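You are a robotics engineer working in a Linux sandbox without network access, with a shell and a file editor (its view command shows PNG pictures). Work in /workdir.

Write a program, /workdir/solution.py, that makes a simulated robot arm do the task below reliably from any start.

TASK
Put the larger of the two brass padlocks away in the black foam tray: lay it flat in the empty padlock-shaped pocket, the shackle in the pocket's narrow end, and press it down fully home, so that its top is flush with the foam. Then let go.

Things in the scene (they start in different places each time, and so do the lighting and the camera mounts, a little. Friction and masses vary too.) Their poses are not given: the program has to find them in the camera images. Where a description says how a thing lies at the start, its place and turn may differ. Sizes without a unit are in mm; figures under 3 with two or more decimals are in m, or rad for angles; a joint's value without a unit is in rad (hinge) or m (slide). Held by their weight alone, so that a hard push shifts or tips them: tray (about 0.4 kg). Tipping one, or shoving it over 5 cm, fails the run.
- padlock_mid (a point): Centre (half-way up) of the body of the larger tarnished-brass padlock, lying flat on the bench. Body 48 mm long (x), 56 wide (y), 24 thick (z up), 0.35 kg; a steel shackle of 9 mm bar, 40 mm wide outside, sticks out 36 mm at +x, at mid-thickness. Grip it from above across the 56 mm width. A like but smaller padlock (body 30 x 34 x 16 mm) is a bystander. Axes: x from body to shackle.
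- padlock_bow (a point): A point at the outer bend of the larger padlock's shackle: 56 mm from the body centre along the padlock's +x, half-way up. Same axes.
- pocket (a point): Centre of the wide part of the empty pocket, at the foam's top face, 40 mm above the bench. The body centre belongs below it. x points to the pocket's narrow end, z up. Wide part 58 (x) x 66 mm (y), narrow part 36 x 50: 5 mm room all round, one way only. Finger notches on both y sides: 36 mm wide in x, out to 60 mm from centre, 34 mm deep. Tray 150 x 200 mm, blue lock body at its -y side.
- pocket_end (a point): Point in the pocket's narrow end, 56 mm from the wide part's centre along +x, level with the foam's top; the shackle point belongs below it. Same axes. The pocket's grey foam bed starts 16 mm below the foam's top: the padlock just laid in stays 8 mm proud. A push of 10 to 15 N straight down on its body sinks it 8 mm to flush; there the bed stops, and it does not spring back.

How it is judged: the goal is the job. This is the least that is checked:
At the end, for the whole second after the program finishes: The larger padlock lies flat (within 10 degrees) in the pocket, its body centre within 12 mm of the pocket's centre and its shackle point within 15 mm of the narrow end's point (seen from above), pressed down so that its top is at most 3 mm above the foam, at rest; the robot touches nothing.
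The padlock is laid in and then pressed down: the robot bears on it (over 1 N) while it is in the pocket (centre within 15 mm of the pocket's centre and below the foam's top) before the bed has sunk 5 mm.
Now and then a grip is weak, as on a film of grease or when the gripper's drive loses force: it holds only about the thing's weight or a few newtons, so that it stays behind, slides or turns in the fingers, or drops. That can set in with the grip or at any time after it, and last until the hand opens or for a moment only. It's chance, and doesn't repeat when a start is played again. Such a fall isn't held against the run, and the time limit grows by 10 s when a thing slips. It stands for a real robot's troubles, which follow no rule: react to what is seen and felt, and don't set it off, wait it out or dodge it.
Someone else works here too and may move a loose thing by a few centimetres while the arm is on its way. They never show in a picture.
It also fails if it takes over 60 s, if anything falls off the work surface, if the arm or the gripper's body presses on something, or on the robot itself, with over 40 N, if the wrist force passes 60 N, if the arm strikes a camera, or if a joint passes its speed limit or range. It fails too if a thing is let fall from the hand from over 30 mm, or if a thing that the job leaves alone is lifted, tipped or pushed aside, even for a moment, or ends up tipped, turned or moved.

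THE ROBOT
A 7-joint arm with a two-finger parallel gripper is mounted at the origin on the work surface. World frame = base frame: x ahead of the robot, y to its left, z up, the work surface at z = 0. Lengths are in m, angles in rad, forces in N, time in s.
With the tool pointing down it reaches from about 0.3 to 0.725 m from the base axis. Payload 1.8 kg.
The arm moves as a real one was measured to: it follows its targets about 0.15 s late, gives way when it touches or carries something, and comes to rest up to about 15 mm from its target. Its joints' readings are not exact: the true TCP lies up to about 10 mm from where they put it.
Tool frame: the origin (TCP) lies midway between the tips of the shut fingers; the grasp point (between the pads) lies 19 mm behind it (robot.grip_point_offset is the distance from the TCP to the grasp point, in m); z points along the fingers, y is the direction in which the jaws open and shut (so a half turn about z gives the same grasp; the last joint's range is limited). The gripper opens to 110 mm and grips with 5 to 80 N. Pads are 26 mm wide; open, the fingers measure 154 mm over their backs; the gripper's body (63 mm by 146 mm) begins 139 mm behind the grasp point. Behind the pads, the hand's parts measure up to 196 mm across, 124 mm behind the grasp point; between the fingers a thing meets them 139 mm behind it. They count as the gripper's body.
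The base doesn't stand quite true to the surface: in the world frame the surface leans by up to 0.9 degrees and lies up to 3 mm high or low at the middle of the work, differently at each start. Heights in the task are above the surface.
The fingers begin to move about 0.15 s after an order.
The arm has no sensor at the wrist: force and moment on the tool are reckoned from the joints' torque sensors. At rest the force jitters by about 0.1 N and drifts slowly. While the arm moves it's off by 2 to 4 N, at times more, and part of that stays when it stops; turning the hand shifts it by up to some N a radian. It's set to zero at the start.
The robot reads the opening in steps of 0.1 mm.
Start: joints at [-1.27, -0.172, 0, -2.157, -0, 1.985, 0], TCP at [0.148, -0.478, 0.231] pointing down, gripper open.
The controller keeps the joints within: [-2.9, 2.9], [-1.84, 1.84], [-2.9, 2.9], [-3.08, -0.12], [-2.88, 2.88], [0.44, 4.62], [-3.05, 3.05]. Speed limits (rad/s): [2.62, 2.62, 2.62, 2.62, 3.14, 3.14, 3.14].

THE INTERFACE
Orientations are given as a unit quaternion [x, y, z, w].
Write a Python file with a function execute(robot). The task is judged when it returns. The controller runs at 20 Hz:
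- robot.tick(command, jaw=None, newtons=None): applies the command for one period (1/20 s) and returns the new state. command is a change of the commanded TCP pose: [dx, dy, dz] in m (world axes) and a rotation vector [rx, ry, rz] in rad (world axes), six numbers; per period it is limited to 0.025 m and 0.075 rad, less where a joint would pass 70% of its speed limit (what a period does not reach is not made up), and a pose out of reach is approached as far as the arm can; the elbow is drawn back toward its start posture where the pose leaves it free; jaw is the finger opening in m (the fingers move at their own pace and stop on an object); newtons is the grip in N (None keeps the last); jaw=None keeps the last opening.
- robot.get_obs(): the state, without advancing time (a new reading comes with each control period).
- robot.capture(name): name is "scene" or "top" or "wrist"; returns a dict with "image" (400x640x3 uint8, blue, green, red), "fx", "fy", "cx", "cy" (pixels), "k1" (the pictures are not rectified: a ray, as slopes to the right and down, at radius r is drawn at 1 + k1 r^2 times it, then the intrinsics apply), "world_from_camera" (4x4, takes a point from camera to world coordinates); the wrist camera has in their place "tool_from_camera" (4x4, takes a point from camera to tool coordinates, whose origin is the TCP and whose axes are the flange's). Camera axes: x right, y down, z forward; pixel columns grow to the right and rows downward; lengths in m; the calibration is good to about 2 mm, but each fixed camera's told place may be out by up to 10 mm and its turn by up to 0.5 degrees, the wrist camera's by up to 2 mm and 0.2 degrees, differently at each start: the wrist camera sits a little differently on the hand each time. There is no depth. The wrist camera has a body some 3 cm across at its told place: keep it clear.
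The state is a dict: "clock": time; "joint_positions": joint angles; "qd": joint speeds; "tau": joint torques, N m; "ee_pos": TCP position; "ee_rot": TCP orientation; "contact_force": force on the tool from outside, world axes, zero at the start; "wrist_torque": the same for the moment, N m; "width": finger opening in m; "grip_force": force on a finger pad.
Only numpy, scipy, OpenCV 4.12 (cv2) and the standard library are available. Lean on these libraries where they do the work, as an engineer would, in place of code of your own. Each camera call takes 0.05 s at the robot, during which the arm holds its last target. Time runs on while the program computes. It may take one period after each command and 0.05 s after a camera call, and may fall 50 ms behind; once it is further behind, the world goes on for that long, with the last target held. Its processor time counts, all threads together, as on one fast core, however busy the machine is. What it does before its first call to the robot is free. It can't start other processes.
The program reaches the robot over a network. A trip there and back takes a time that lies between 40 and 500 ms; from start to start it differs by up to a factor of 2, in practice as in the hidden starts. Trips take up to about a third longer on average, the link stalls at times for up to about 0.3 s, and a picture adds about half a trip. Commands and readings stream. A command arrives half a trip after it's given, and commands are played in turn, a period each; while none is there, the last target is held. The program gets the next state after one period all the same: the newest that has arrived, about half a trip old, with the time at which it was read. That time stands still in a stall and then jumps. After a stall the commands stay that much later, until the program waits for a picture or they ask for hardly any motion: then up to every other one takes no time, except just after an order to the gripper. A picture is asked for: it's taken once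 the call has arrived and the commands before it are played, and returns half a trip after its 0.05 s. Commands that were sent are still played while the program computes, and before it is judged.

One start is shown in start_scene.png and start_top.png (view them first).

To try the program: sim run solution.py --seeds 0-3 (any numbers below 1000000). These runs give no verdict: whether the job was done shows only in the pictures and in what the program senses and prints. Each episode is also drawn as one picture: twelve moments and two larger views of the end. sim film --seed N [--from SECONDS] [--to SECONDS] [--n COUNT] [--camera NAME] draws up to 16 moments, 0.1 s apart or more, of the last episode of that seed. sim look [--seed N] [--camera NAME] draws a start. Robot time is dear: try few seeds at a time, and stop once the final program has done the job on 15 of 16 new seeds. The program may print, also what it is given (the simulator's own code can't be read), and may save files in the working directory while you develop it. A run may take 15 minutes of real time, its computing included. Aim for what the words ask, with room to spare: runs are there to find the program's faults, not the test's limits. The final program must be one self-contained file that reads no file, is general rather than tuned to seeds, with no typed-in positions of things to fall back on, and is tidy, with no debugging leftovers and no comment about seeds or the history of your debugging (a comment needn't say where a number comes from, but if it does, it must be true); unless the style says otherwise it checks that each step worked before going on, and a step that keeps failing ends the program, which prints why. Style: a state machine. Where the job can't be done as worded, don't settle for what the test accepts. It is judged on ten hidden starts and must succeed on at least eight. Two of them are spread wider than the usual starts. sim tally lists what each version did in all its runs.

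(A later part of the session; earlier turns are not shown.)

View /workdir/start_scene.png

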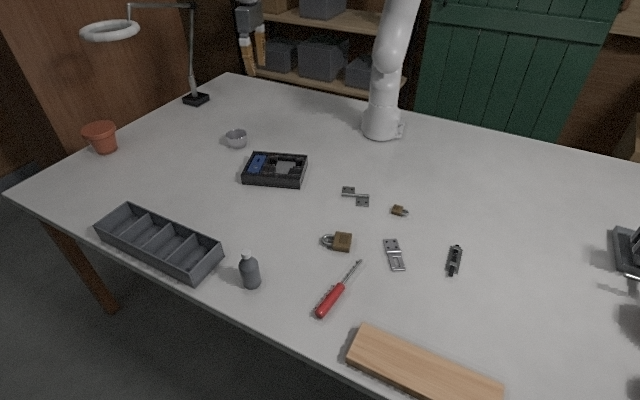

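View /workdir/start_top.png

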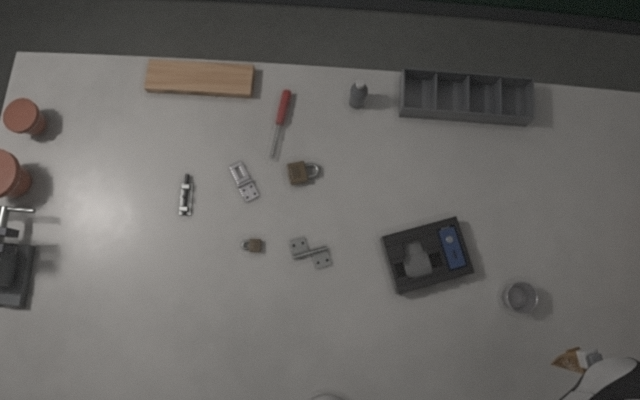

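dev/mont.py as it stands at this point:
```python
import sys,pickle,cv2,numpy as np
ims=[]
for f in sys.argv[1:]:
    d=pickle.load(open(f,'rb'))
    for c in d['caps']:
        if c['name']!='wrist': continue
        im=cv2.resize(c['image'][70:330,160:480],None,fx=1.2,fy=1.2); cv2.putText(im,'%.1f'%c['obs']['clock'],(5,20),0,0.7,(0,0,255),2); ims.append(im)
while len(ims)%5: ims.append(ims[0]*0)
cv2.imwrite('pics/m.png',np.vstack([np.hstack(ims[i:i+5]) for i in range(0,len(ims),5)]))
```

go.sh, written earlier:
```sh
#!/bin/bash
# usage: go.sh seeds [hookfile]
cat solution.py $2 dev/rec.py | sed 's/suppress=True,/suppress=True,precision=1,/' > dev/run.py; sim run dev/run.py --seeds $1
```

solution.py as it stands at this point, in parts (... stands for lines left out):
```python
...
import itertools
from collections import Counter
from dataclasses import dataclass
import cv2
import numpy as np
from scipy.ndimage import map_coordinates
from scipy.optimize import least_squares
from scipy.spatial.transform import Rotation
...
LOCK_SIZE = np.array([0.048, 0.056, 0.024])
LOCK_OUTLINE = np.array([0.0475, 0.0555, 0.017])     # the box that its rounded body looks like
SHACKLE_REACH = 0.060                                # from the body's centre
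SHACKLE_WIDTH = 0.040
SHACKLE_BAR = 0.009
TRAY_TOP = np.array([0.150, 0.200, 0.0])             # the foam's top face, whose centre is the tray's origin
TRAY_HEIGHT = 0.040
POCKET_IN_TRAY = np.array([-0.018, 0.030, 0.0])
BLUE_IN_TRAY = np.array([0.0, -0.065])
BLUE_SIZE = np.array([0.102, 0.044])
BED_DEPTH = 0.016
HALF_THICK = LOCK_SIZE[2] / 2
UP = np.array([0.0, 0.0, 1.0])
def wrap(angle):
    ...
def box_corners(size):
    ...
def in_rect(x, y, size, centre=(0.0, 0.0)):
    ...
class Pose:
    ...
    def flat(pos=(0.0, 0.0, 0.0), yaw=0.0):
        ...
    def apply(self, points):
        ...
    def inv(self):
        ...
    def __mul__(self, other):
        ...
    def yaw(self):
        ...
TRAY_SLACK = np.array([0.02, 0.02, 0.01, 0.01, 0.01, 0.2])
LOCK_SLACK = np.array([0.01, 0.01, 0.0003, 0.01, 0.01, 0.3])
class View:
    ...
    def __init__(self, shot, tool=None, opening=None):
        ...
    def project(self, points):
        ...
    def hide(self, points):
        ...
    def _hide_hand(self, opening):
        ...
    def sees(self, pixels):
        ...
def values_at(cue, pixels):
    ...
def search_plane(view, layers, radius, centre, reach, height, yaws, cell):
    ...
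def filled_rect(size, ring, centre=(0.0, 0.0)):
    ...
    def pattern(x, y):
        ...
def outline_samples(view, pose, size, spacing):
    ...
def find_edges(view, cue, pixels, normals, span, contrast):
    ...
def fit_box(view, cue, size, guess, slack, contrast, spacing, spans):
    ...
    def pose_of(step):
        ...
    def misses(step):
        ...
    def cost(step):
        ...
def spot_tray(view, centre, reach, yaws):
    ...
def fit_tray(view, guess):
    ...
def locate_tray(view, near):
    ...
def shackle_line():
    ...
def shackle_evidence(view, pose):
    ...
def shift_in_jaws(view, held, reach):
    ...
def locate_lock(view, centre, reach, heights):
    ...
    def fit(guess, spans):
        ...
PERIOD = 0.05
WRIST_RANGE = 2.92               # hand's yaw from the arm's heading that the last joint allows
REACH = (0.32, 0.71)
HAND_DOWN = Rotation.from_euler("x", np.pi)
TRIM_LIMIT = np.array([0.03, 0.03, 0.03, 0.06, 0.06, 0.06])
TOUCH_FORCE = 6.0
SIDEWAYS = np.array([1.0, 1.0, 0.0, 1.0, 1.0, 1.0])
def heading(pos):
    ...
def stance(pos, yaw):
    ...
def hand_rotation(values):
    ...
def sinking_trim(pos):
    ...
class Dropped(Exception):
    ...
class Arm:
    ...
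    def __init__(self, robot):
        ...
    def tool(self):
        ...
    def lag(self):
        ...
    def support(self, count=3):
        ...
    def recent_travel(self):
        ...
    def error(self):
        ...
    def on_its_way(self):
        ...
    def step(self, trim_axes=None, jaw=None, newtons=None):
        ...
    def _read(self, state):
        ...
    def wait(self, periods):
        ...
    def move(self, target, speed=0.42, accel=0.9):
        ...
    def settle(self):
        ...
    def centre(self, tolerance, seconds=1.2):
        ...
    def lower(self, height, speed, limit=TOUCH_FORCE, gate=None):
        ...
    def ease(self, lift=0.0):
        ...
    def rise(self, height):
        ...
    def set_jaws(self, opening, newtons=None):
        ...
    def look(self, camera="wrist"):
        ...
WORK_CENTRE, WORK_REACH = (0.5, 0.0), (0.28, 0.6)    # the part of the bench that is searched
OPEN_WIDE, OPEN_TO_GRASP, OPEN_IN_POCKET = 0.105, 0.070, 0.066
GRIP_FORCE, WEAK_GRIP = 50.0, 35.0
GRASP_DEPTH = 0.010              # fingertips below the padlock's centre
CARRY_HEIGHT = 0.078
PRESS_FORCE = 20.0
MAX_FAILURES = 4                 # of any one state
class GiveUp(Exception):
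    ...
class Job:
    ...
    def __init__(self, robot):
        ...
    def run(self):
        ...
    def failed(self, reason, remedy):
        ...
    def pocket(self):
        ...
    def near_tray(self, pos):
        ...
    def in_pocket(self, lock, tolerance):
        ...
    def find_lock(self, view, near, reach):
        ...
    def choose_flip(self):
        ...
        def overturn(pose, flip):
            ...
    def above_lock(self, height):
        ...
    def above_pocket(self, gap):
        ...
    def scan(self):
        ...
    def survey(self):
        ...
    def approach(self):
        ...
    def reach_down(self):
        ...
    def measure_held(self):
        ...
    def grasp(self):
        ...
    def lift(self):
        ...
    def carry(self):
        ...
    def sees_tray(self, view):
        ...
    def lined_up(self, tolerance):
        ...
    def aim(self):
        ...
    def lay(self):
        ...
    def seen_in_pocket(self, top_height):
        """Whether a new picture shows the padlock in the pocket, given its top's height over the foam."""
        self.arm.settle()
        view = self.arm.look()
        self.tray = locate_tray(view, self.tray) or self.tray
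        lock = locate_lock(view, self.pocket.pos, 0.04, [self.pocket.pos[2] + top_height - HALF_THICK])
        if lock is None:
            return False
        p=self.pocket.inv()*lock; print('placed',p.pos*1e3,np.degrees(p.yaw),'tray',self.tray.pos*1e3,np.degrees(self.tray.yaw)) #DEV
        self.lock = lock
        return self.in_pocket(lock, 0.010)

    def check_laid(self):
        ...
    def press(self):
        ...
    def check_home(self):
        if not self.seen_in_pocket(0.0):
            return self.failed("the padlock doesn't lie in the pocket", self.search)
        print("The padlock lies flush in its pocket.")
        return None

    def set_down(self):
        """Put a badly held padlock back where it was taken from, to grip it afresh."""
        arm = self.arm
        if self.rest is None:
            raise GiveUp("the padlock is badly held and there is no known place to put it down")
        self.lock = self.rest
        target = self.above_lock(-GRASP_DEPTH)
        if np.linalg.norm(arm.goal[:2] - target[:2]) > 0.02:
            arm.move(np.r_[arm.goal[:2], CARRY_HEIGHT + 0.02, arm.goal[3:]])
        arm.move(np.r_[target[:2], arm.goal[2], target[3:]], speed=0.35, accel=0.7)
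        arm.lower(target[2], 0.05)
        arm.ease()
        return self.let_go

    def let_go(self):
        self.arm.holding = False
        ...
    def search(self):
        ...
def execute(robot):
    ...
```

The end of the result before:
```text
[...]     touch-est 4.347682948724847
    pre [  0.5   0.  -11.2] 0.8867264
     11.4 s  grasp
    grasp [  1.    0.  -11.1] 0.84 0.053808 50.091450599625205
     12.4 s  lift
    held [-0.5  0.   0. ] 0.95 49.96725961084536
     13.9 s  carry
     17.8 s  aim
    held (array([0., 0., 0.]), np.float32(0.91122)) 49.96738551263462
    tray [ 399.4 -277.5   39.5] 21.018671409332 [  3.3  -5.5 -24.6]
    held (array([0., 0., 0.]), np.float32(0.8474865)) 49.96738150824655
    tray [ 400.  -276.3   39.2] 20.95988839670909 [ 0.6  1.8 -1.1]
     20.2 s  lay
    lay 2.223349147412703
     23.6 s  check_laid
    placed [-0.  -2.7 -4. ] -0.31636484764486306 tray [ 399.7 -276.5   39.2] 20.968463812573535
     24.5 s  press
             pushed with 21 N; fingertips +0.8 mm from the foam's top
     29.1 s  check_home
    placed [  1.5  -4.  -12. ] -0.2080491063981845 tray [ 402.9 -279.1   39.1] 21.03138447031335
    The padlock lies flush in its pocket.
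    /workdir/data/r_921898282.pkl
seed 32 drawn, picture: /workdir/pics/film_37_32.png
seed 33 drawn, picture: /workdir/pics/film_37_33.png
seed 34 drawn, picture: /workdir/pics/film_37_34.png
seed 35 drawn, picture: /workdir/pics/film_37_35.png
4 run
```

```bash
cd /workdir; python3 - <<'E'
s=open('solution.py').read()
def rep(a,b,n=1):
    global s
    assert s.count(a)==n,(s.count(a),a); s=s.replace(a,b)
rep("        arm.lower(target[2], 0.05)\n","""        arm.lower(target[2], 0.05)
        if arm.tool.pos[2] > target[2] + 0.008:
            # It hangs askew and has touched down early; in a loose grip it swings flat.
            arm.step(newtons=5.0)
            arm.lower(target[2], 0.03)
""")
rep("in_pocket(lock, 0.010)","in_pocket(lock, 0.012)")
open('solution.py','w').write(s)
E
cat > dev/hp.py <<'E'

_g=Job.grasp
def grasp(s):
    if hasattr(s,'did'): return _g(s)
    s.did=1; a=s.arm; g=a.goal.copy(); y=a.tool.rot.apply([0,1,0]); x=a.tool.rot.apply([1,0,0])
    s.measure_held()
    a.move(g+np.r_[np.array([0,0,0.013*np.sin(ANG)+0.002])+x*0.008*np.sin(ANG),ANG*y[:2],0]); a.settle(); a.set_jaws(0.0,50); a.holding=True
    h=a.goal.copy(); h[2]=0.08; a.move(h); g[2]=0.078; a.move(g); a.settle(); print('SKEWED')
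    return s.carry if SKIP else s.lift
Job.grasp=grasp
E
(cat dev/hp.py; echo "ANG=0.7;SKIP=0") > dev/h.py; dev/go.sh 33 dev/h.py | grep -v " ev ";(cat dev/hp.py; echo "ANG=0.35;SKIP=1") > dev/h.py; dev/go.sh 32 dev/h.py | grep -v " ev "; python3 dev/mont.py $(ls -t data/r_* | head -2)
```

View /workdir/pics/m.png

```text
seed 33: ran (48.14 s, 0.17 s of it while the program computed)
  peaks (forces smoothed over 0.04 s; joint_speed as a share of its limit): {'wrist_N': 25.83, 'joint_speed': 0.71}; upsets: ['padlock was moved 18 mm at 3.2 s']
  printed:
      0.0 s  scan
      0.8 s  survey
    lock [554.5 148.8  12. ] 16.11743266370451 15.210970321254154 0.0
      4.6 s  approach
    lock [554.  146.2  12. ] 15.649951228191812
      6.4 s  reach_down
      low r 0.57 trim rad 4.7 tan 1.9 lean -19.2 roll 4.5 | err [ -0.2  -0.1 -11.8   0.5   0.9   4. ] f 6.9
    touch-est 0.6556317230660031
    pre [ -1.5   0.  -11.2] 0.84223056
      9.6 s  grasp
    SKEWED
     14.4 s  lift
    held [-1.5  2.   0. ] 0.63 49.83641913102474
             the padlock has shifted in the jaws
     15.6 s  set_down
      low r 0.57 trim rad 7.3 tan 2.2 lean 56.6 roll 5.1 | err [  1.2  -0.4 -17.1  -1.9   0.8   0.4] f 9.7
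      low r 0.57 trim rad 7.0 tan 1.4 lean 57.5 roll 4.1 | err [ -0.7  -0.4 -13.8   1.4   1.8  -1.3] f 6.3
     19.7 s  let_go
     21.3 s  survey
    lock [554.9 146.7  12.7] 15.76004858334965 15.649951228191815 0.0
     22.9 s  approach
    lock [554.  146.3  12.7] 15.568528428179611
     24.7 s  reach_down
      low r 0.57 trim rad 3.9 tan 0.9 lean 61.4 roll -0.8 | err [ 6.9  2.  -7.3  4.2  0.8 -0.4] f 7.5
    touch-est 0.16270608572491532
    pre [ 3.   0.  -7.8] 0.8796739
     28.8 s  grasp
    grasp [-3.   0.  -7.2] 0.88 0.053694000000000006 49.985891865580925
     29.6 s  lift
    held [-0.5  0.5  0. ] 0.97 49.985057605808834
     31.1 s  carry
     33.2 s  aim
    held (array([ 0., -0.,  0.]), np.float32(0.8754113)) 49.984843329220894
    tray [ 568.8 -144.8   41.9] -10.96784946175536 [  3.2  -0.7 -16.6]
      low r 0.57 trim rad 4.2 tan 2.5 lean 59.9 roll 12.3 | err [-6.2  3.3  3.5 22.  61.1  4.6] f -0.3
    held (array([ 0., -0.,  0.]), np.float32(0.9033508)) 49.984851373010315
    tray [ 568.3 -144.7   41.4] -10.933144353962218 [-2.6  0.3  0.4]
      low r 0.57 trim rad -2.9 tan 4.0 lean 65.9 roll 23.2 | err [-2.6  0.3  3.  -0.7 23.2  1. ] f -0.0
    held (array([ 0., -0.,  0.]), np.float32(0.89799)) 49.98487063458015
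    tray [ 568.2 -144.5   41.3] -10.983077790706384 [-0.8 -0.5  2.1]
     37.5 s  lay
      low r 0.57 trim rad 5.1 tan 0.8 lean 59.8 roll 6.1 | err [ 4.7 -2.7 -7.  -8.5 -0.5 -1.4] f 5.0
    lay 1.2710984510150638
     40.8 s  check_laid
    placed [-3.2  0.9 -4. ] 0.43004467354482195 tray [ 566.7 -144.6   41.4] -11.229168685871347
     41.5 s  press
      low r 0.56 trim rad 0.8 tan -2.1 lean 55.4 roll -9.2 | err [  2.3  -0.7 -26.2  -2.1   5.  -13.4] f 20.6
             pushed with 21 N; fingertips -0.5 mm from the foam's top
     45.9 s  check_home
    placed [ -2.1   0.2 -12. ] 0.3987916347499143 tray [ 566.7 -144.4   41.4] -11.184229444488897
    The padlock lies flush in its pocket.
    /workdir/data/r_921909563.pkl
seed 33 drawn, picture: /workdir/pics/film_38_33.png
1 run
seed 32: ran (48.31 s, 0.31 s of it while the program computed)
  peaks (forces smoothed over 0.04 s; joint_speed as a share of its limit): {'wrist_N': 22.59, 'joint_speed': 0.43}
  printed:
      0.0 s  scan
      0.8 s  survey
    lock [447.5  39.   12. ] 105.35422043880946 102.44647511194084 0.0
      5.0 s  approach
    lock [448.2  39.2  12. ] 106.04296306335394
      6.6 s  reach_down
      low r 0.45 trim rad 6.6 tan -2.0 lean -24.6 roll -12.9 | err [ -0.6   0.1 -11.    0.7   1.3  -0.5] f 10.0
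    touch-est 2.8292869856003
    pre [  1.   0. -11.] 0.9240084
      9.4 s  grasp
    SKEWED
     13.5 s  carry
     16.1 s  aim
    held (array([0., 0., 0.]), np.float32(0.57489216)) 49.85268806265594
             the padlock has shifted in the jaws
     16.3 s  set_down
      low r 0.45 trim rad 8.6 tan -1.0 lean -29.8 roll -2.7 | err [-0.9 -0.7 -9.7 -6.   1.6  1.9] f 9.6
      low r 0.45 trim rad 6.7 tan -1.1 lean -23.6 roll -6.5 | err [ -2.4  -0.2 -11.8  -2.3   7.5  -6.1] f 6.2
     22.1 s  let_go
     23.7 s  survey
    lock [447.2  44.1  14.8] 106.14107231704016 106.04296306335394 0.0
     25.2 s  approach
    lock [448.   45.6  14.8] 106.07141744005544
     26.7 s  reach_down
      low r 0.45 trim rad 6.5 tan 1.7 lean -24.3 roll 2.4 | err [ -0.3  -0.7 -12.7  -1.7   0.6   1.4] f 6.8
    touch-est 0.05930466753202579
    pre [  0.    0.  -11.1] 0.9229421
     30.0 s  grasp
    grasp [  1.5   0.  -11.1] 0.93 0.053808 50.01581256481586
     30.8 s  lift
    held [0. 1. 0.] 0.98 49.90953393264135
     32.2 s  carry
     34.8 s  aim
    held (array([-0., -0.,  0.]), np.float32(0.90316063)) 49.909409777119436
    tray [ 560.  -155.    45.2] -7.980875338249953 [ -0.5 -15.3 -20.8]
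      low r 0.56 trim rad 3.3 tan 3.1 lean 4.4 roll 10.2 | err [ -2.1   0.2   3.1   7.1  14.5 -11.8] f 0.3
    held (array([-0., -0.,  0.]), np.float32(0.9065581)) 49.90938488052052
    tray [ 559.6 -154.9   45.4] -8.027523451055629 [-1.2  0.   0.2]
     37.7 s  lay
      low r 0.56 trim rad 7.2 tan 2.2 lean -13.9 roll 7.2 | err [  1.   -0.8  -4.5  -5.  -11.    1. ] f 5.6
    lay -0.34404279666365445
     40.7 s  check_laid
    placed [-0.5  0.2 -4. ] 0.17933178892155033 tray [ 559.5 -155.    44.9] -7.824332147650839
     41.8 s  press
      low r 0.56 trim rad 3.9 tan -2.0 lean -15.8 roll -10.0 | err [  0.7  -1.4 -23.   -3.    0.7   2.3] f 20.2
             pushed with 20 N; fingertips -1.4 mm from the foam's top
     46.1 s  check_home
    placed [  1.7  -0.3 -12. ] 0.5411964598467895 tray [ 559.4 -155.2   45. ] -7.8070173848789315
    The padlock lies flush in its pocket.
    /workdir/data/r_921915221.pkl
seed 32 drawn, picture: /workdir/pics/film_39_32.png
1 run
```

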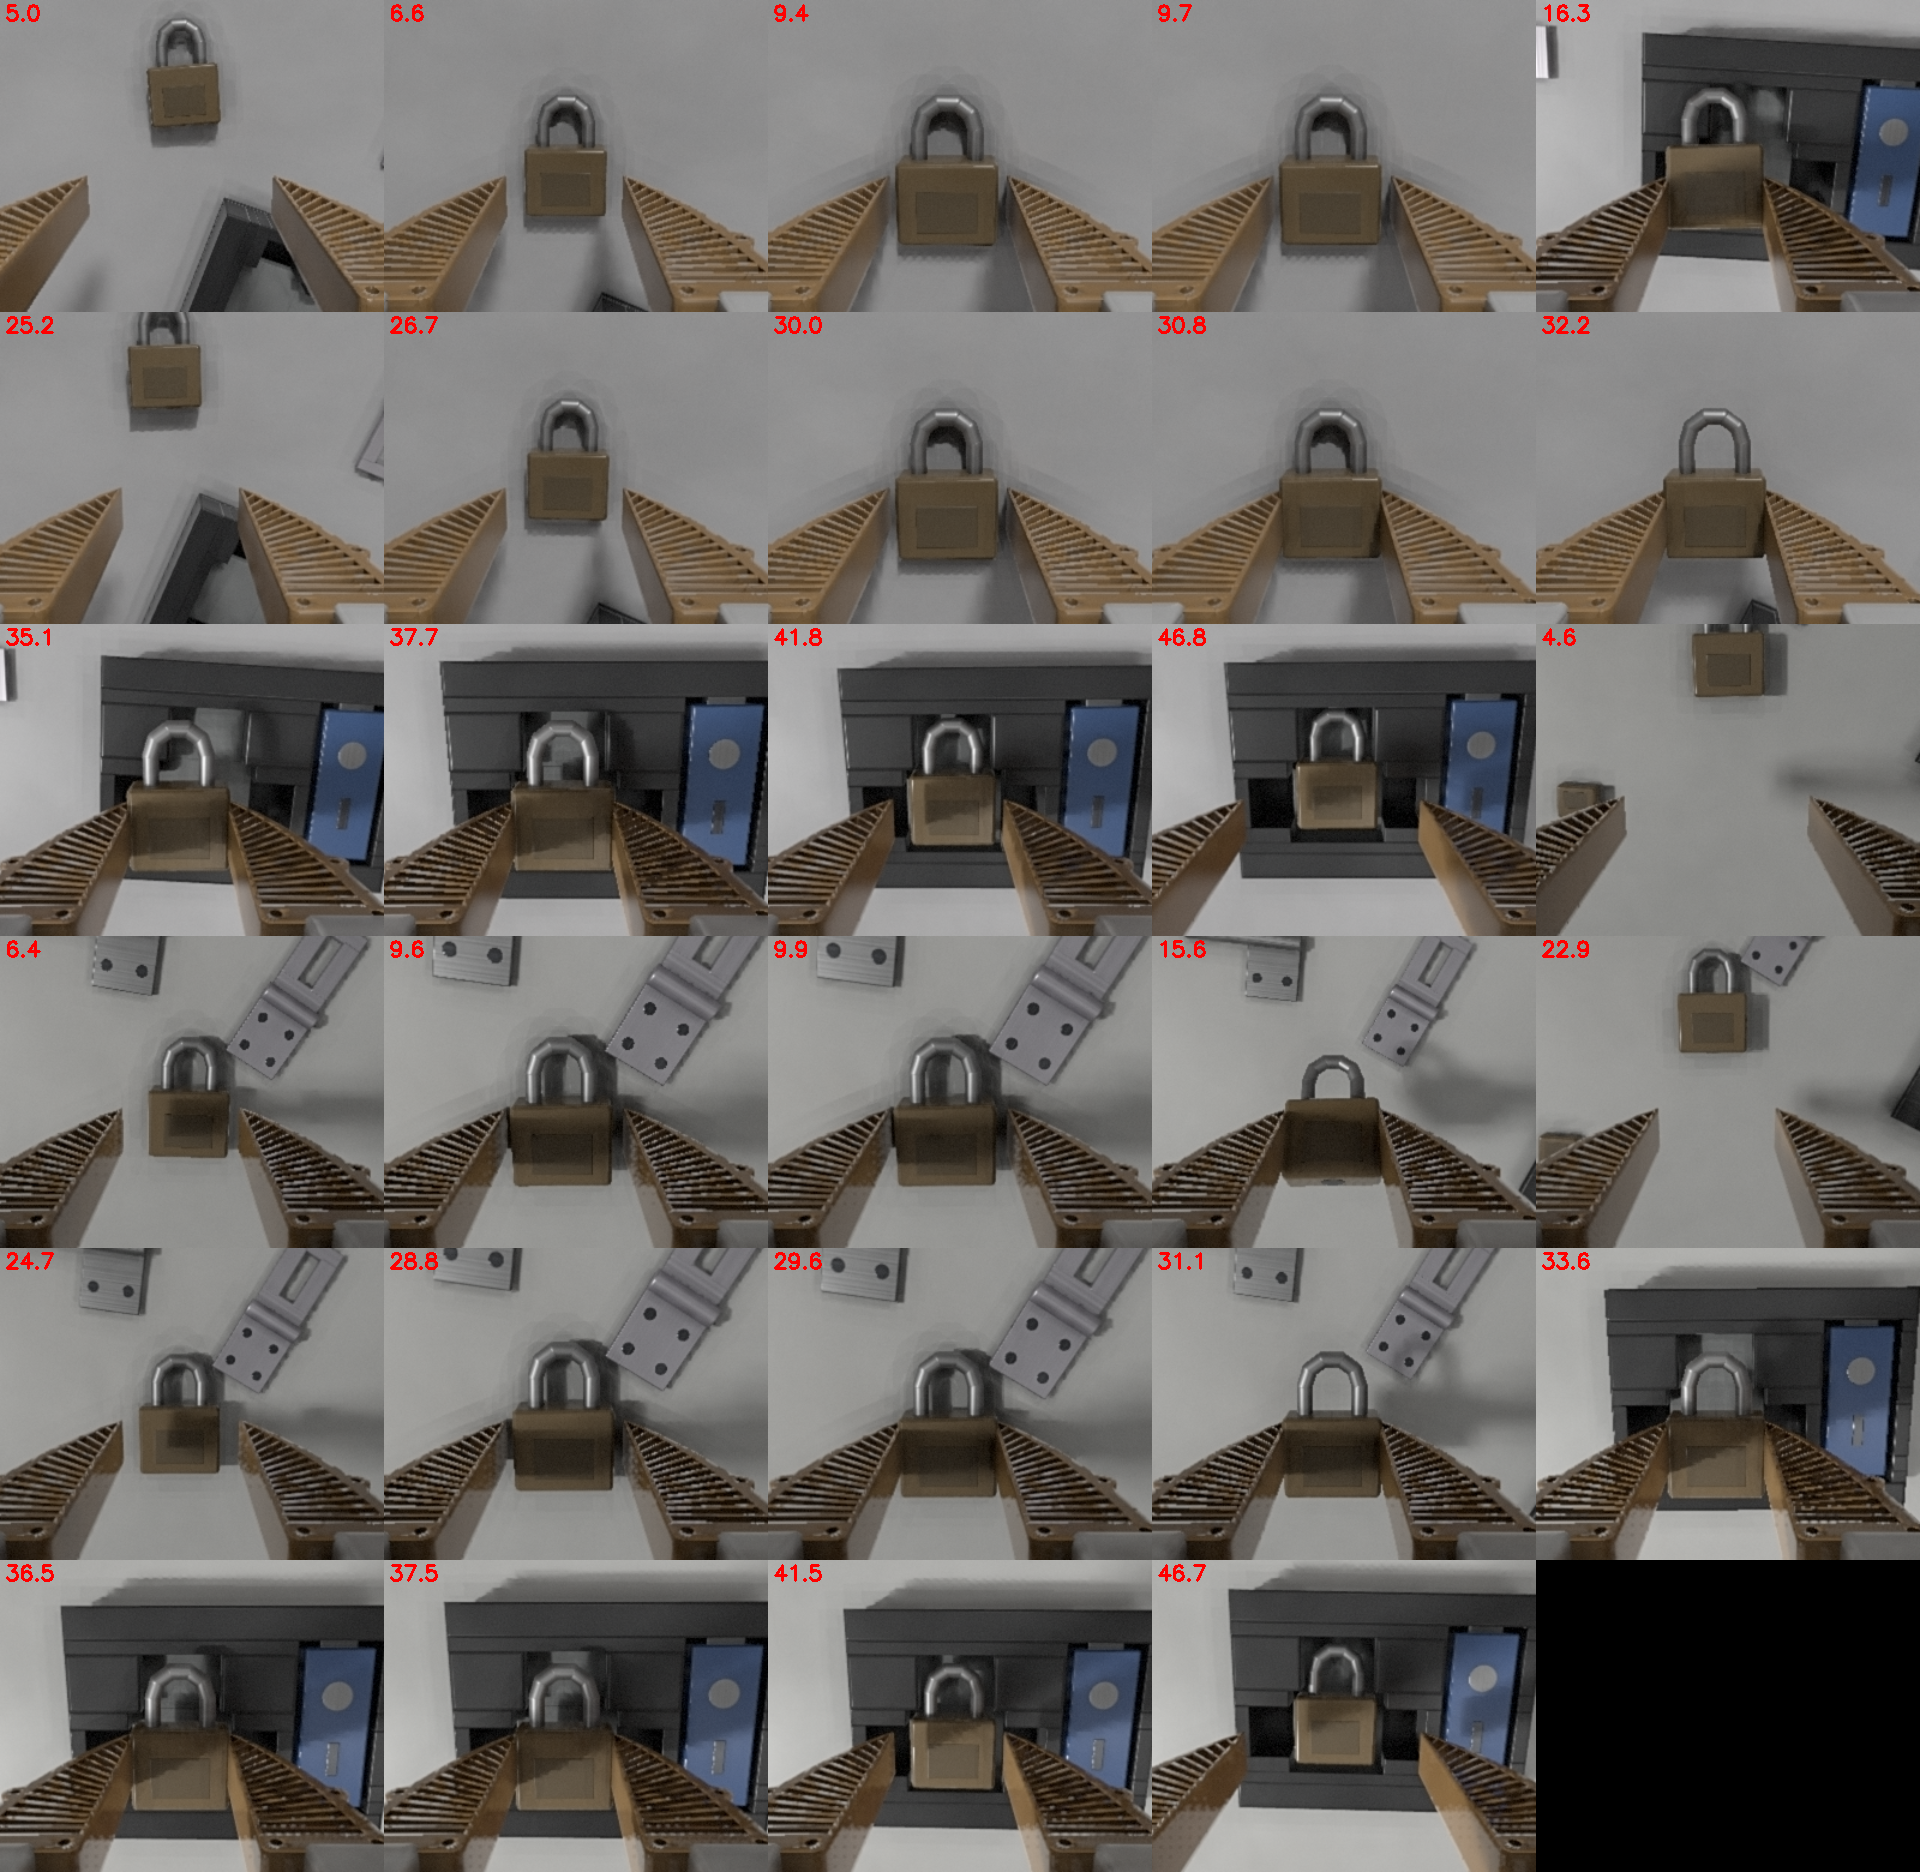

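```bash
cd /workdir; cp solution.py dev/solution_dev.py; sed -i '/#DEV/d' solution.py; python3 - <<'E'
s=open('solution.py').read()
a='''        print("The padlock lies flush in its pocket.")
'''
assert a in s
s=s.replace(a,'''        x, y, _ = 1000 * self.pocket.inv().apply(self.lock.pos)
        print(f"Done: the padlock lies flush in its pocket, {x:+.0f} and {y:+.0f} mm from the centre.")
''')
open('solution.py','w').write(s)
E
python3 -m pyflakes solution.py 2>/dev/null; awk 'length>120' solution.py; sed -n '/^# -* motion/,$p' solution.py
```

```text
# ---------------------------------------------------------------------- motion
PERIOD = 0.05
WRIST_RANGE = 2.92               # hand's yaw from the arm's heading that the last joint allows
REACH = (0.32, 0.71)
HAND_DOWN = Rotation.from_euler("x", np.pi)
TRIM_LIMIT = np.array([0.03, 0.03, 0.03, 0.06, 0.06, 0.06])
TOUCH_FORCE = 6.0
SIDEWAYS = np.array([1.0, 1.0, 0.0, 1.0, 1.0, 1.0])


def heading(pos):
    return np.arctan2(pos[1], pos[0])


def stance(pos, yaw):
    """A hand pose as [x, y, z, lean about x, lean about y, yaw]: upright, within the wrist's range."""
    twist = np.clip(wrap(yaw - heading(pos)), -WRIST_RANGE, WRIST_RANGE)
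    return np.r_[pos, 0.0, 0.0, heading(pos) + twist]


def hand_rotation(values):
    return Rotation.from_rotvec([values[3], values[4], 0]) * Rotation.from_euler("z", values[5]) * HAND_DOWN


def sinking_trim(pos):
    """The outward shift and lean that make up for joint friction while the hand sinks at this place."""
    cos, sin = pos[:2] / np.hypot(*pos[:2])
    return np.array([0.007 * cos, 0.007 * sin, 0.0, 0.023 * sin, -0.023 * cos, 0.0])


class Dropped(Exception):
    """The jaws have lost the padlock."""


class Arm:
    """Streams hand poses, trimming out the arm's sag and friction despite the link's delay."""

    def __init__(self, robot):
        self.robot = robot
        self.state = robot.get_obs()
        self.goal = stance(self.tool.pos, self.tool.yaw)
        self.trim = np.zeros(6)
        self.sent = [self.goal.copy()]
        self.readings = [self.state]
        self.trips = []
        self.fresh = True
        self.holding = False

    @property
    def tool(self):
        return Pose(np.array(self.state["ee_pos"]), Rotation.from_quat(self.state["ee_rot"]))

    @property
    def lag(self):
        """Periods from giving a command to seeing its effect."""
        return int(np.ceil((0.2 + np.median(self.trips or [0.2])) / PERIOD))

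    def support(self, count=3):
        """Upward force on the hand, averaged over the last readings."""
        return np.mean([state["contact_force"][2] for state in self.readings[-count:]])

    def recent_travel(self):
        return self.tool.pos - self.readings[-3:][0]["ee_pos"]

    def error(self):
        return np.r_[self.goal[:3] - self.tool.pos, (hand_rotation(self.goal) * self.tool.rot.inv()).as_rotvec()]

    def on_its_way(self):
        """The part of the commanded motion that the readings can't show yet."""
        return self.sent[-1] - self.sent[-1 - self.lag:][0]

    def step(self, trim_axes=None, jaw=None, newtons=None):
        if trim_axes is not None and self.fresh:
            left = self.error() - self.on_its_way() - (self.goal + self.trim - self.sent[-1])
            self.trim = np.clip(self.trim + 0.18 * trim_axes * left, -TRIM_LIMIT, TRIM_LIMIT)
        target, last = self.goal + self.trim, self.sent[-1]
        turn = (hand_rotation(target) * hand_rotation(last).inv()).as_rotvec()
        self.sent.append(target)
        self._read(self.robot.tick(np.r_[target[:3] - last[:3], turn], jaw=jaw, newtons=newtons))

    def _read(self, state):
        self.fresh = state["clock"] > self.state["clock"]
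        self.state = state
        if self.fresh:
            self.readings.append(state)
        if self.holding and state["width"] < 0.045:
            self.holding = False
            raise Dropped

    def wait(self, periods):
        for _ in range(periods):
            self.step()

    def move(self, target, speed=0.42, accel=0.9):
        """Glide to a stance, on an arc round the base; after a long way, arrive trimmed for sinking."""
        far = np.linalg.norm(target[:2] - self.goal[:2]) > 0.05
        trim, change = self.trim, far * (sinking_trim(target) - self.trim)
        start, end = (np.r_[np.hypot(*s[:2]), heading(s), s[2:]] for s in (self.goal, target))
        way = end - start
        length = np.linalg.norm(way[:3] * [1, max(start[0], end[0]), 1])
        turn = max(np.linalg.norm(way[3:]), abs(way[5] - way[1]))
        seconds = max(1.5 * length / speed, np.sqrt(6 * length / accel), 1.1 * turn, np.sqrt(1.2 * turn), 0.15)
        for share in np.linspace(0, 1, int(seconds / PERIOD) + 2)[1:]:
            eased = share ** 2 * (3 - 2 * share)
            radius, angle, *rest = start + way * eased
            self.trim = trim + change * eased
            self.goal = np.r_[radius * np.cos(angle), radius * np.sin(angle), rest]
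            self.step()

    def settle(self):
        """Wait for the hand to come to rest."""
        self.wait(self.lag)
        for _ in range(30):
            self.step()
            if self.fresh and np.linalg.norm(self.recent_travel()) < 0.0008:
                break

    def centre(self, tolerance, seconds=1.2):
        """Trim sideways until the hand is that near its goal, seen from above."""
        for _ in range(int(seconds / PERIOD)):
            if np.linalg.norm(self.error()[:2]) < tolerance and abs(self.error()[5]) < 0.02:
                break
            self.step(SIDEWAYS)

    def lower(self, height, speed, limit=TOUCH_FORCE, gate=None):
        """Sink to the height, or until stopped by the limit force; return the force met.

        The hand goes below the gate's height only once it is well centred.
        """
        rest = self.support(6)
        floor, waited = height - 0.02, 0
        while waited < 3 * self.lag:
            force = self.support() - rest
            stopped = self.recent_travel()[2] > -speed * PERIOD
            if self.tool.pos[2] < height + 0.0015 or force > (limit if stopped else limit + 6):
                break
            bound_for = self.tool.pos[2] + self.on_its_way()[2]
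            if gate is not None and bound_for < gate:
                self.centre(0.002)
                gate = None
            advance = np.clip(min(bound_for - height, self.goal[2] - floor), 0, speed * PERIOD) * self.fresh
            self.goal[2] -= advance
            waited = waited + 1 if advance < 1e-4 else 0
            self.step(SIDEWAYS if force < 4 else None)
        return self.support() - rest

    def ease(self, lift=0.0):
        """Stop pushing: aim no lower than the hand has come, plus the lift."""
        self.move(np.r_[self.goal[:2], max(self.goal[2], self.tool.pos[2] + lift), self.goal[3:]])

    def rise(self, height):
        """Go straight up after sinking, first turning the friction's trim round."""
        self.move(self.goal - 1.4 * sinking_trim(self.goal) + np.r_[0.003 * UP, 0, 0, 0])
        self.move(np.r_[self.goal[:2], height, self.goal[3:]], accel=0.6)

    def set_jaws(self, opening, newtons=None):
        """Order an opening and wait until the fingers have stopped."""
        self.step(jaw=opening, newtons=newtons)
        self.wait(self.lag + 2)
        for _ in range(40):
            self.step()
            if self.fresh and np.ptp([state["width"] for state in self.readings[-3:]]) < 0.0005:
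                break

    def look(self, camera="wrist"):
        before = self.state["clock"]
        shot = self.robot.capture(camera)
        self._read(self.robot.get_obs())
        self.trips.append(np.clip((self.state["clock"] - before - PERIOD) / 1.5, 0.04, 0.6))
        self.sent += [self.sent[-1]] * self.lag
        return View(shot, self.tool, self.state["width"]) if camera == "wrist" else View(shot)


# --------------------------------------------------------------- state machine
WORK_CENTRE, WORK_REACH = (0.5, 0.0), (0.28, 0.6)    # the part of the bench that is searched
OPEN_WIDE, OPEN_TO_GRASP, OPEN_IN_POCKET = 0.105, 0.070, 0.066
GRIP_FORCE, WEAK_GRIP = 50.0, 35.0
GRASP_DEPTH = 0.010              # fingertips below the padlock's centre
CARRY_HEIGHT = 0.078
PRESS_FORCE = 20.0
MAX_FAILURES = 4                 # of any one state


class GiveUp(Exception):
    """A step keeps failing."""


class Job:
    """Each state is a method that returns the next state, or None when the job is done."""

    def __init__(self, robot):
        self.arm = Arm(robot)
        self.home = self.arm.goal.copy()
        self.failures = Counter()
        self.state = self.scan
        self.tray = None         # pose of the tray
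        self.lock = None         # pose of the padlock where it was last seen lying
        self.held = None         # pose of the padlock in the tool's frame
        self.flip = 0.0          # the hand's yaw from the padlock's: none or a half turn
        self.rest = None         # pose of the padlock where it last lay on the bench

    def run(self):
        while self.state is not None:
            print(f"{self.arm.state['clock']:5.1f} s  {self.state.__name__}")
            try:
                self.state = self.state()
            except Dropped:
                self.state = self.failed("the padlock slipped out of the jaws", self.search)

    def failed(self, reason, remedy):
        name = self.state.__name__
        self.failures[name] += 1
        if self.failures[name] >= MAX_FAILURES:
            raise GiveUp(f"{name} keeps failing: {reason}")
        print(f"         {reason}")
        return remedy

    # What is known
    @property
    def pocket(self):
        return self.tray * Pose.flat(POCKET_IN_TRAY)

    def near_tray(self, pos):
        x, y, _ = self.tray.inv().apply(pos)
        return in_rect(x, y, TRAY_TOP + 0.06)

    def in_pocket(self, lock, tolerance):
        placed = self.pocket.inv() * lock
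        return np.abs(placed.pos[:2]).max() < tolerance and abs(placed.yaw) < 0.17

    def find_lock(self, view, near, reach):
        """The padlock's pose in a wrist picture, on the bench or fallen on the tray, or None."""
        on_bench = HALF_THICK if self.rest is None else self.rest.pos[2]
        lock = locate_lock(view, near, reach, [on_bench])
        if lock is None or not self.near_tray(lock.pos):
            return lock
        return locate_lock(view, lock.pos, 0.04, [on_bench, self.tray.pos[2] + HALF_THICK / 2])

    def choose_flip(self):
        """Of the two ways round to grip the padlock, the one the wrist can both pick and place."""
        def overturn(pose, flip):
            return max(0.0, abs(wrap(pose.yaw + flip - heading(pose.pos))) - WRIST_RANGE)

        self.flip = min((0.0, np.pi), key=lambda flip: overturn(self.lock, flip) + 3 * overturn(self.pocket, flip)
                        + 0.02 * (flip != self.flip))

    def above_lock(self, height):
        return stance(self.lock.pos + height * UP, self.lock.yaw + self.flip)

    def above_pocket(self, gap):
        """The stance that holds the padlock this far above the foam.

        A grip that is off centre is shared between the padlock's room in the pocket and the fingers' in the notches.
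        """
        hand = self.pocket * self.held.inv()
        xy = 0.6 * hand.pos[:2] + 0.4 * self.pocket.pos[:2]
        return stance([*xy, self.pocket.pos[2] + gap + HALF_THICK + self.held.pos[2]], hand.yaw)

    # States
    def scan(self):
        """Find the tray and the padlock from above, with the arm out of the way."""
        self.arm.move(self.home)
        self.arm.settle()
        view = self.arm.look("top")
        self.tray = spot_tray(view, WORK_CENTRE, WORK_REACH, np.radians(np.arange(0, 360, 6)))
        self.lock = locate_lock(view, WORK_CENTRE, WORK_REACH, [HALF_THICK])
        if self.tray is None or self.lock is None:
            return self.failed("the top camera doesn't show both the tray and the padlock", self.scan)
        return self.survey

    def survey(self):
        """Look at the padlock from a little way off, with the hand turned to grip it."""
        self.choose_flip()
        target = self.above_lock(0.1)
        hand = Pose.flat(target[:3], target[5])
        spots = hand.apply([[-0.07, 0, 0], [-0.03, 0.065, 0], [-0.03, -0.065, 0]])
        spot = min(spots, key=lambda p: max(0.0, REACH[0] - np.hypot(*p[:2]), np.hypot(*p[:2]) - REACH[1]))
        twist = np.clip(target[5] - heading(spot), -WRIST_RANGE, WRIST_RANGE)
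        self.arm.move(stance(spot, heading(spot) + twist))
        self.arm.settle()
        lock = self.find_lock(self.arm.look(), self.lock.pos, 0.09)
        if lock is None:
            return self.failed("the padlock isn't where it was", self.search)
        self.lock = lock
        if self.in_pocket(lock, 0.007) and not self.failures["press"]:
            return self.press
        self.choose_flip()
        if abs(self.above_lock(0)[5] - target[5]) > 0.5:
            return self.failed("the padlock points another way", self.survey)
        return self.approach

    def approach(self):
        """Look again from just above it, in case it has been moved."""
        self.arm.step(jaw=OPEN_TO_GRASP)
        self.arm.move(self.above_lock(0.045))
        self.arm.settle()
        lock = self.find_lock(self.arm.look(), self.lock.pos, 0.07)
        if lock is None:
            return self.failed("the padlock isn't under the hand", self.search)
        moved = np.linalg.norm(lock.pos - self.lock.pos) > 0.012 or abs(wrap(lock.yaw - self.lock.yaw)) > 0.15
        self.lock = lock
        if moved:
            return self.failed("the padlock has been moved", self.survey)
        return self.reach_down

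    def reach_down(self):
        """Lower the open fingers either side of the padlock; on the bench, feel for the surface."""
        arm = self.arm
        on_bench = self.lock.pos[2] < self.tray.pos[2]
        height = self.lock.pos[2] - GRASP_DEPTH
        arm.move(self.above_lock(0.036), accel=0.25)
        arm.lower(height - 0.010 * on_bench, 0.035, gate=self.lock.pos[2] + HALF_THICK + 0.008)
        reached = arm.tool.pos[2]
        arm.ease(0.004 * on_bench)
        if reached > height + 0.013:
            arm.rise(self.lock.pos[2] + 0.06)
            return self.failed("the fingers met something on the way down", self.survey)
        if on_bench:
            self.lock = self.rest = Pose.flat([*self.lock.pos[:2], reached + HALF_THICK], self.lock.yaw)
            match = self.measure_held()
            if match > 0.6 and abs(self.held.pos[0]) > 0.003:
                arm.move(arm.goal + np.r_[arm.tool.rot.apply([self.held.pos[0], 0, 0]), 0, 0, 0])
                arm.centre(0.0015)
        return self.grasp

    def measure_held(self):
        """See where along the pads the padlock lies between the fingers; return how well it matches."""
        view = self.arm.look()
        centred = Pose((view.tool.pos[2] - self.lock.pos[2]) * UP, HAND_DOWN * Rotation.from_euler("z", self.flip))
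        shift, match = shift_in_jaws(view, centred, (0.009, 0.004))
        self.held = centred * Pose.flat([shift[0], 0.0, 0.0])
        return match

    def grasp(self):
        arm = self.arm
        arm.set_jaws(0.0, GRIP_FORCE)
        match = self.measure_held()
        if abs(arm.state["width"] - LOCK_SIZE[1]) > 0.006 or match < 0.6:
            return self.failed("the jaws aren't squarely on the padlock", self.let_go)
        if arm.state["grip_force"] < WEAK_GRIP:
            return self.failed("the grip is weak", self.let_go)
        arm.holding = True
        return self.lift

    def lift(self):
        """Lift clear of the tray's height and see, against the bench, how the padlock hangs."""
        arm = self.arm
        arm.rise(max(CARRY_HEIGHT, arm.goal[2] + 0.035))
        shift, match = shift_in_jaws(arm.look(), self.held, (0.008, 0.003))
        if match < 0.72 or abs(shift[0]) > 0.0035:
            return self.failed("the padlock has shifted in the jaws", self.set_down)
        if arm.state["grip_force"] < WEAK_GRIP:
            return self.failed("the grip has gone weak", self.set_down)
        self.held = self.held * Pose.flat([shift[0] / 2, shift[1], 0.0])
        return self.carry

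    def carry(self):
        target = self.above_pocket(0.0)
        target[2] = CARRY_HEIGHT
        self.arm.move(target, speed=0.35, accel=0.7)
        self.arm.settle()
        return self.aim

    def sees_tray(self, view):
        """Update the tray's pose from a picture taken with the padlock in hand."""
        view.hide((view.tool * self.held).apply(box_corners(LOCK_SIZE + [0.038, 0.002, 0]) + [0.018, 0, 0]))
        tray = locate_tray(view, self.tray)
        self.tray = tray or self.tray
        return tray is not None

    def lined_up(self, tolerance):
        target, tool = self.above_pocket(0.0), self.arm.tool
        return np.linalg.norm(target[:2] - tool.pos[:2]) < tolerance and abs(wrap(target[5] - tool.yaw)) < 0.04

    def aim(self):
        """Look and correct until the padlock hangs just above the pocket."""
        arm = self.arm
        for _ in range(4):
            view = arm.look()
            if shift_in_jaws(view, self.held, (0.0025, 0.001))[1] < 0.62:
                return self.failed("the padlock has shifted in the jaws", self.set_down)
            if not self.sees_tray(view):
                arm.move(stance(arm.goal[:3] + arm.tool.rot.apply([-0.025, 0, -0.015]), arm.goal[5]))
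                arm.settle()
                return self.failed("the tray's outline isn't clear", self.aim)
            target = self.above_pocket(0.007)
            if self.lined_up(0.0025) and arm.tool.pos[2] < target[2] + 0.005:
                arm.goal[[0, 1, 5]] = target[[0, 1, 5]]
                return self.lay
            arm.move(np.r_[target[:2], (arm.goal[2] + target[2]) / 2, target[3:]], accel=0.15)
            arm.lower(target[2], 0.025)
            if arm.tool.pos[2] > target[2] + 0.005:
                arm.ease()
                return self.failed("the padlock hangs too low in the jaws", self.set_down)
            arm.centre(0.0015)
        return self.failed("the hand won't come to rest over the pocket", self.aim)

    def lay(self):
        arm = self.arm
        on_bed = self.above_pocket(-BED_DEPTH)[2]
        arm.lower(on_bed - 0.007, 0.022, limit=5.0)
        proud = arm.tool.pos[2] - on_bed
        arm.ease()
        # Stopped early though lined up, it hangs askew but within the pocket, and will settle when let go.
        if proud > 0.010 and not (self.sees_tray(arm.look()) and self.lined_up(0.003)):
            arm.rise(self.above_pocket(0.025)[2])
            arm.settle()
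            return self.failed("the padlock caught on the pocket's rim", self.aim)
        arm.holding = False
        arm.set_jaws(OPEN_IN_POCKET)
        arm.rise(self.pocket.pos[2] + 0.028)
        return self.check_laid

    def seen_in_pocket(self, top_height):
        """Whether a new picture shows the padlock in the pocket, given its top's height over the foam."""
        self.arm.settle()
        view = self.arm.look()
        self.tray = locate_tray(view, self.tray) or self.tray
        lock = locate_lock(view, self.pocket.pos, 0.04, [self.pocket.pos[2] + top_height - HALF_THICK])
        if lock is None:
            return False
        self.lock = lock
        return self.in_pocket(lock, 0.012)

    def check_laid(self):
        if not self.seen_in_pocket(LOCK_SIZE[2] - BED_DEPTH):
            return self.failed("the padlock doesn't lie in the pocket", self.search)
        return self.press

    def press(self):
        """Push on the middle of the body with shut fingers until the bed stops."""
        arm = self.arm
        foam = self.pocket.pos[2]
        arm.step(jaw=0.0, newtons=20.0)
        arm.move(stance([*self.lock.pos[:2], foam + 0.026], arm.goal[5]))
        force = arm.lower(foam - 0.010, 0.025, PRESS_FORCE)
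        arm.wait(arm.lag)
        proud = arm.tool.pos[2] - foam
        print(f"         pushed with {force:.0f} N; fingertips {1000 * proud:+.1f} mm from the foam's top")
        arm.ease()
        arm.rise(foam + 0.035)
        arm.step(jaw=OPEN_WIDE)
        arm.wait(4)
        if proud > 0.012:
            return self.failed("the padlock rests on the rim", self.search)
        if proud > 0.0035 or force < 0.8 * PRESS_FORCE:
            return self.failed("the padlock hasn't gone fully home", self.check_laid)
        return self.check_home

    def check_home(self):
        if not self.seen_in_pocket(0.0):
            return self.failed("the padlock doesn't lie in the pocket", self.search)
        x, y, _ = 1000 * self.pocket.inv().apply(self.lock.pos)
        print(f"Done: the padlock lies flush in its pocket, {x:+.0f} and {y:+.0f} mm from the centre.")
        return None

    def set_down(self):
        """Put a badly held padlock back where it was taken from, to grip it afresh."""
        arm = self.arm
        if self.rest is None:
            raise GiveUp("the padlock is badly held and there is no known place to put it down")
        self.lock = self.rest
        target = self.above_lock(-GRASP_DEPTH)
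        if np.linalg.norm(arm.goal[:2] - target[:2]) > 0.02:
            arm.move(np.r_[arm.goal[:2], CARRY_HEIGHT + 0.02, arm.goal[3:]])
        arm.move(np.r_[target[:2], arm.goal[2], target[3:]], speed=0.35, accel=0.7)
        arm.lower(target[2], 0.05)
        if arm.tool.pos[2] > target[2] + 0.008:
            # It hangs askew and has touched down early; in a loose grip it swings flat.
            arm.step(newtons=5.0)
            arm.lower(target[2], 0.03)
        arm.ease()
        return self.let_go

    def let_go(self):
        self.arm.holding = False
        self.arm.set_jaws(OPEN_TO_GRASP)
        self.arm.rise(self.arm.goal[2] + 0.04)
        return self.survey

    def search(self):
        """Look for the padlock round the place where the hand last had it."""
        arm = self.arm
        last = arm.tool.pos
        arm.step(jaw=OPEN_WIDE)
        arm.move(np.r_[arm.goal[:2], max(arm.goal[2], CARRY_HEIGHT), arm.goal[3:]])
        twist = np.clip(arm.goal[5] - heading(last), -WRIST_RANGE, WRIST_RANGE)
        arm.move(stance([*last[:2], 0.16], heading(last) + twist))
        arm.settle()
        view = arm.look()
        self.tray = locate_tray(view, self.tray) or self.tray
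        lock = self.find_lock(view, last, 0.2)
        if lock is None:
            return self.failed("the padlock isn't near the hand", self.scan)
        self.lock = lock
        return self.survey


def execute(robot):
    job = Job(robot)
    try:
        job.run()
    except GiveUp as reason:
        print(f"Stopped: {reason}")
```

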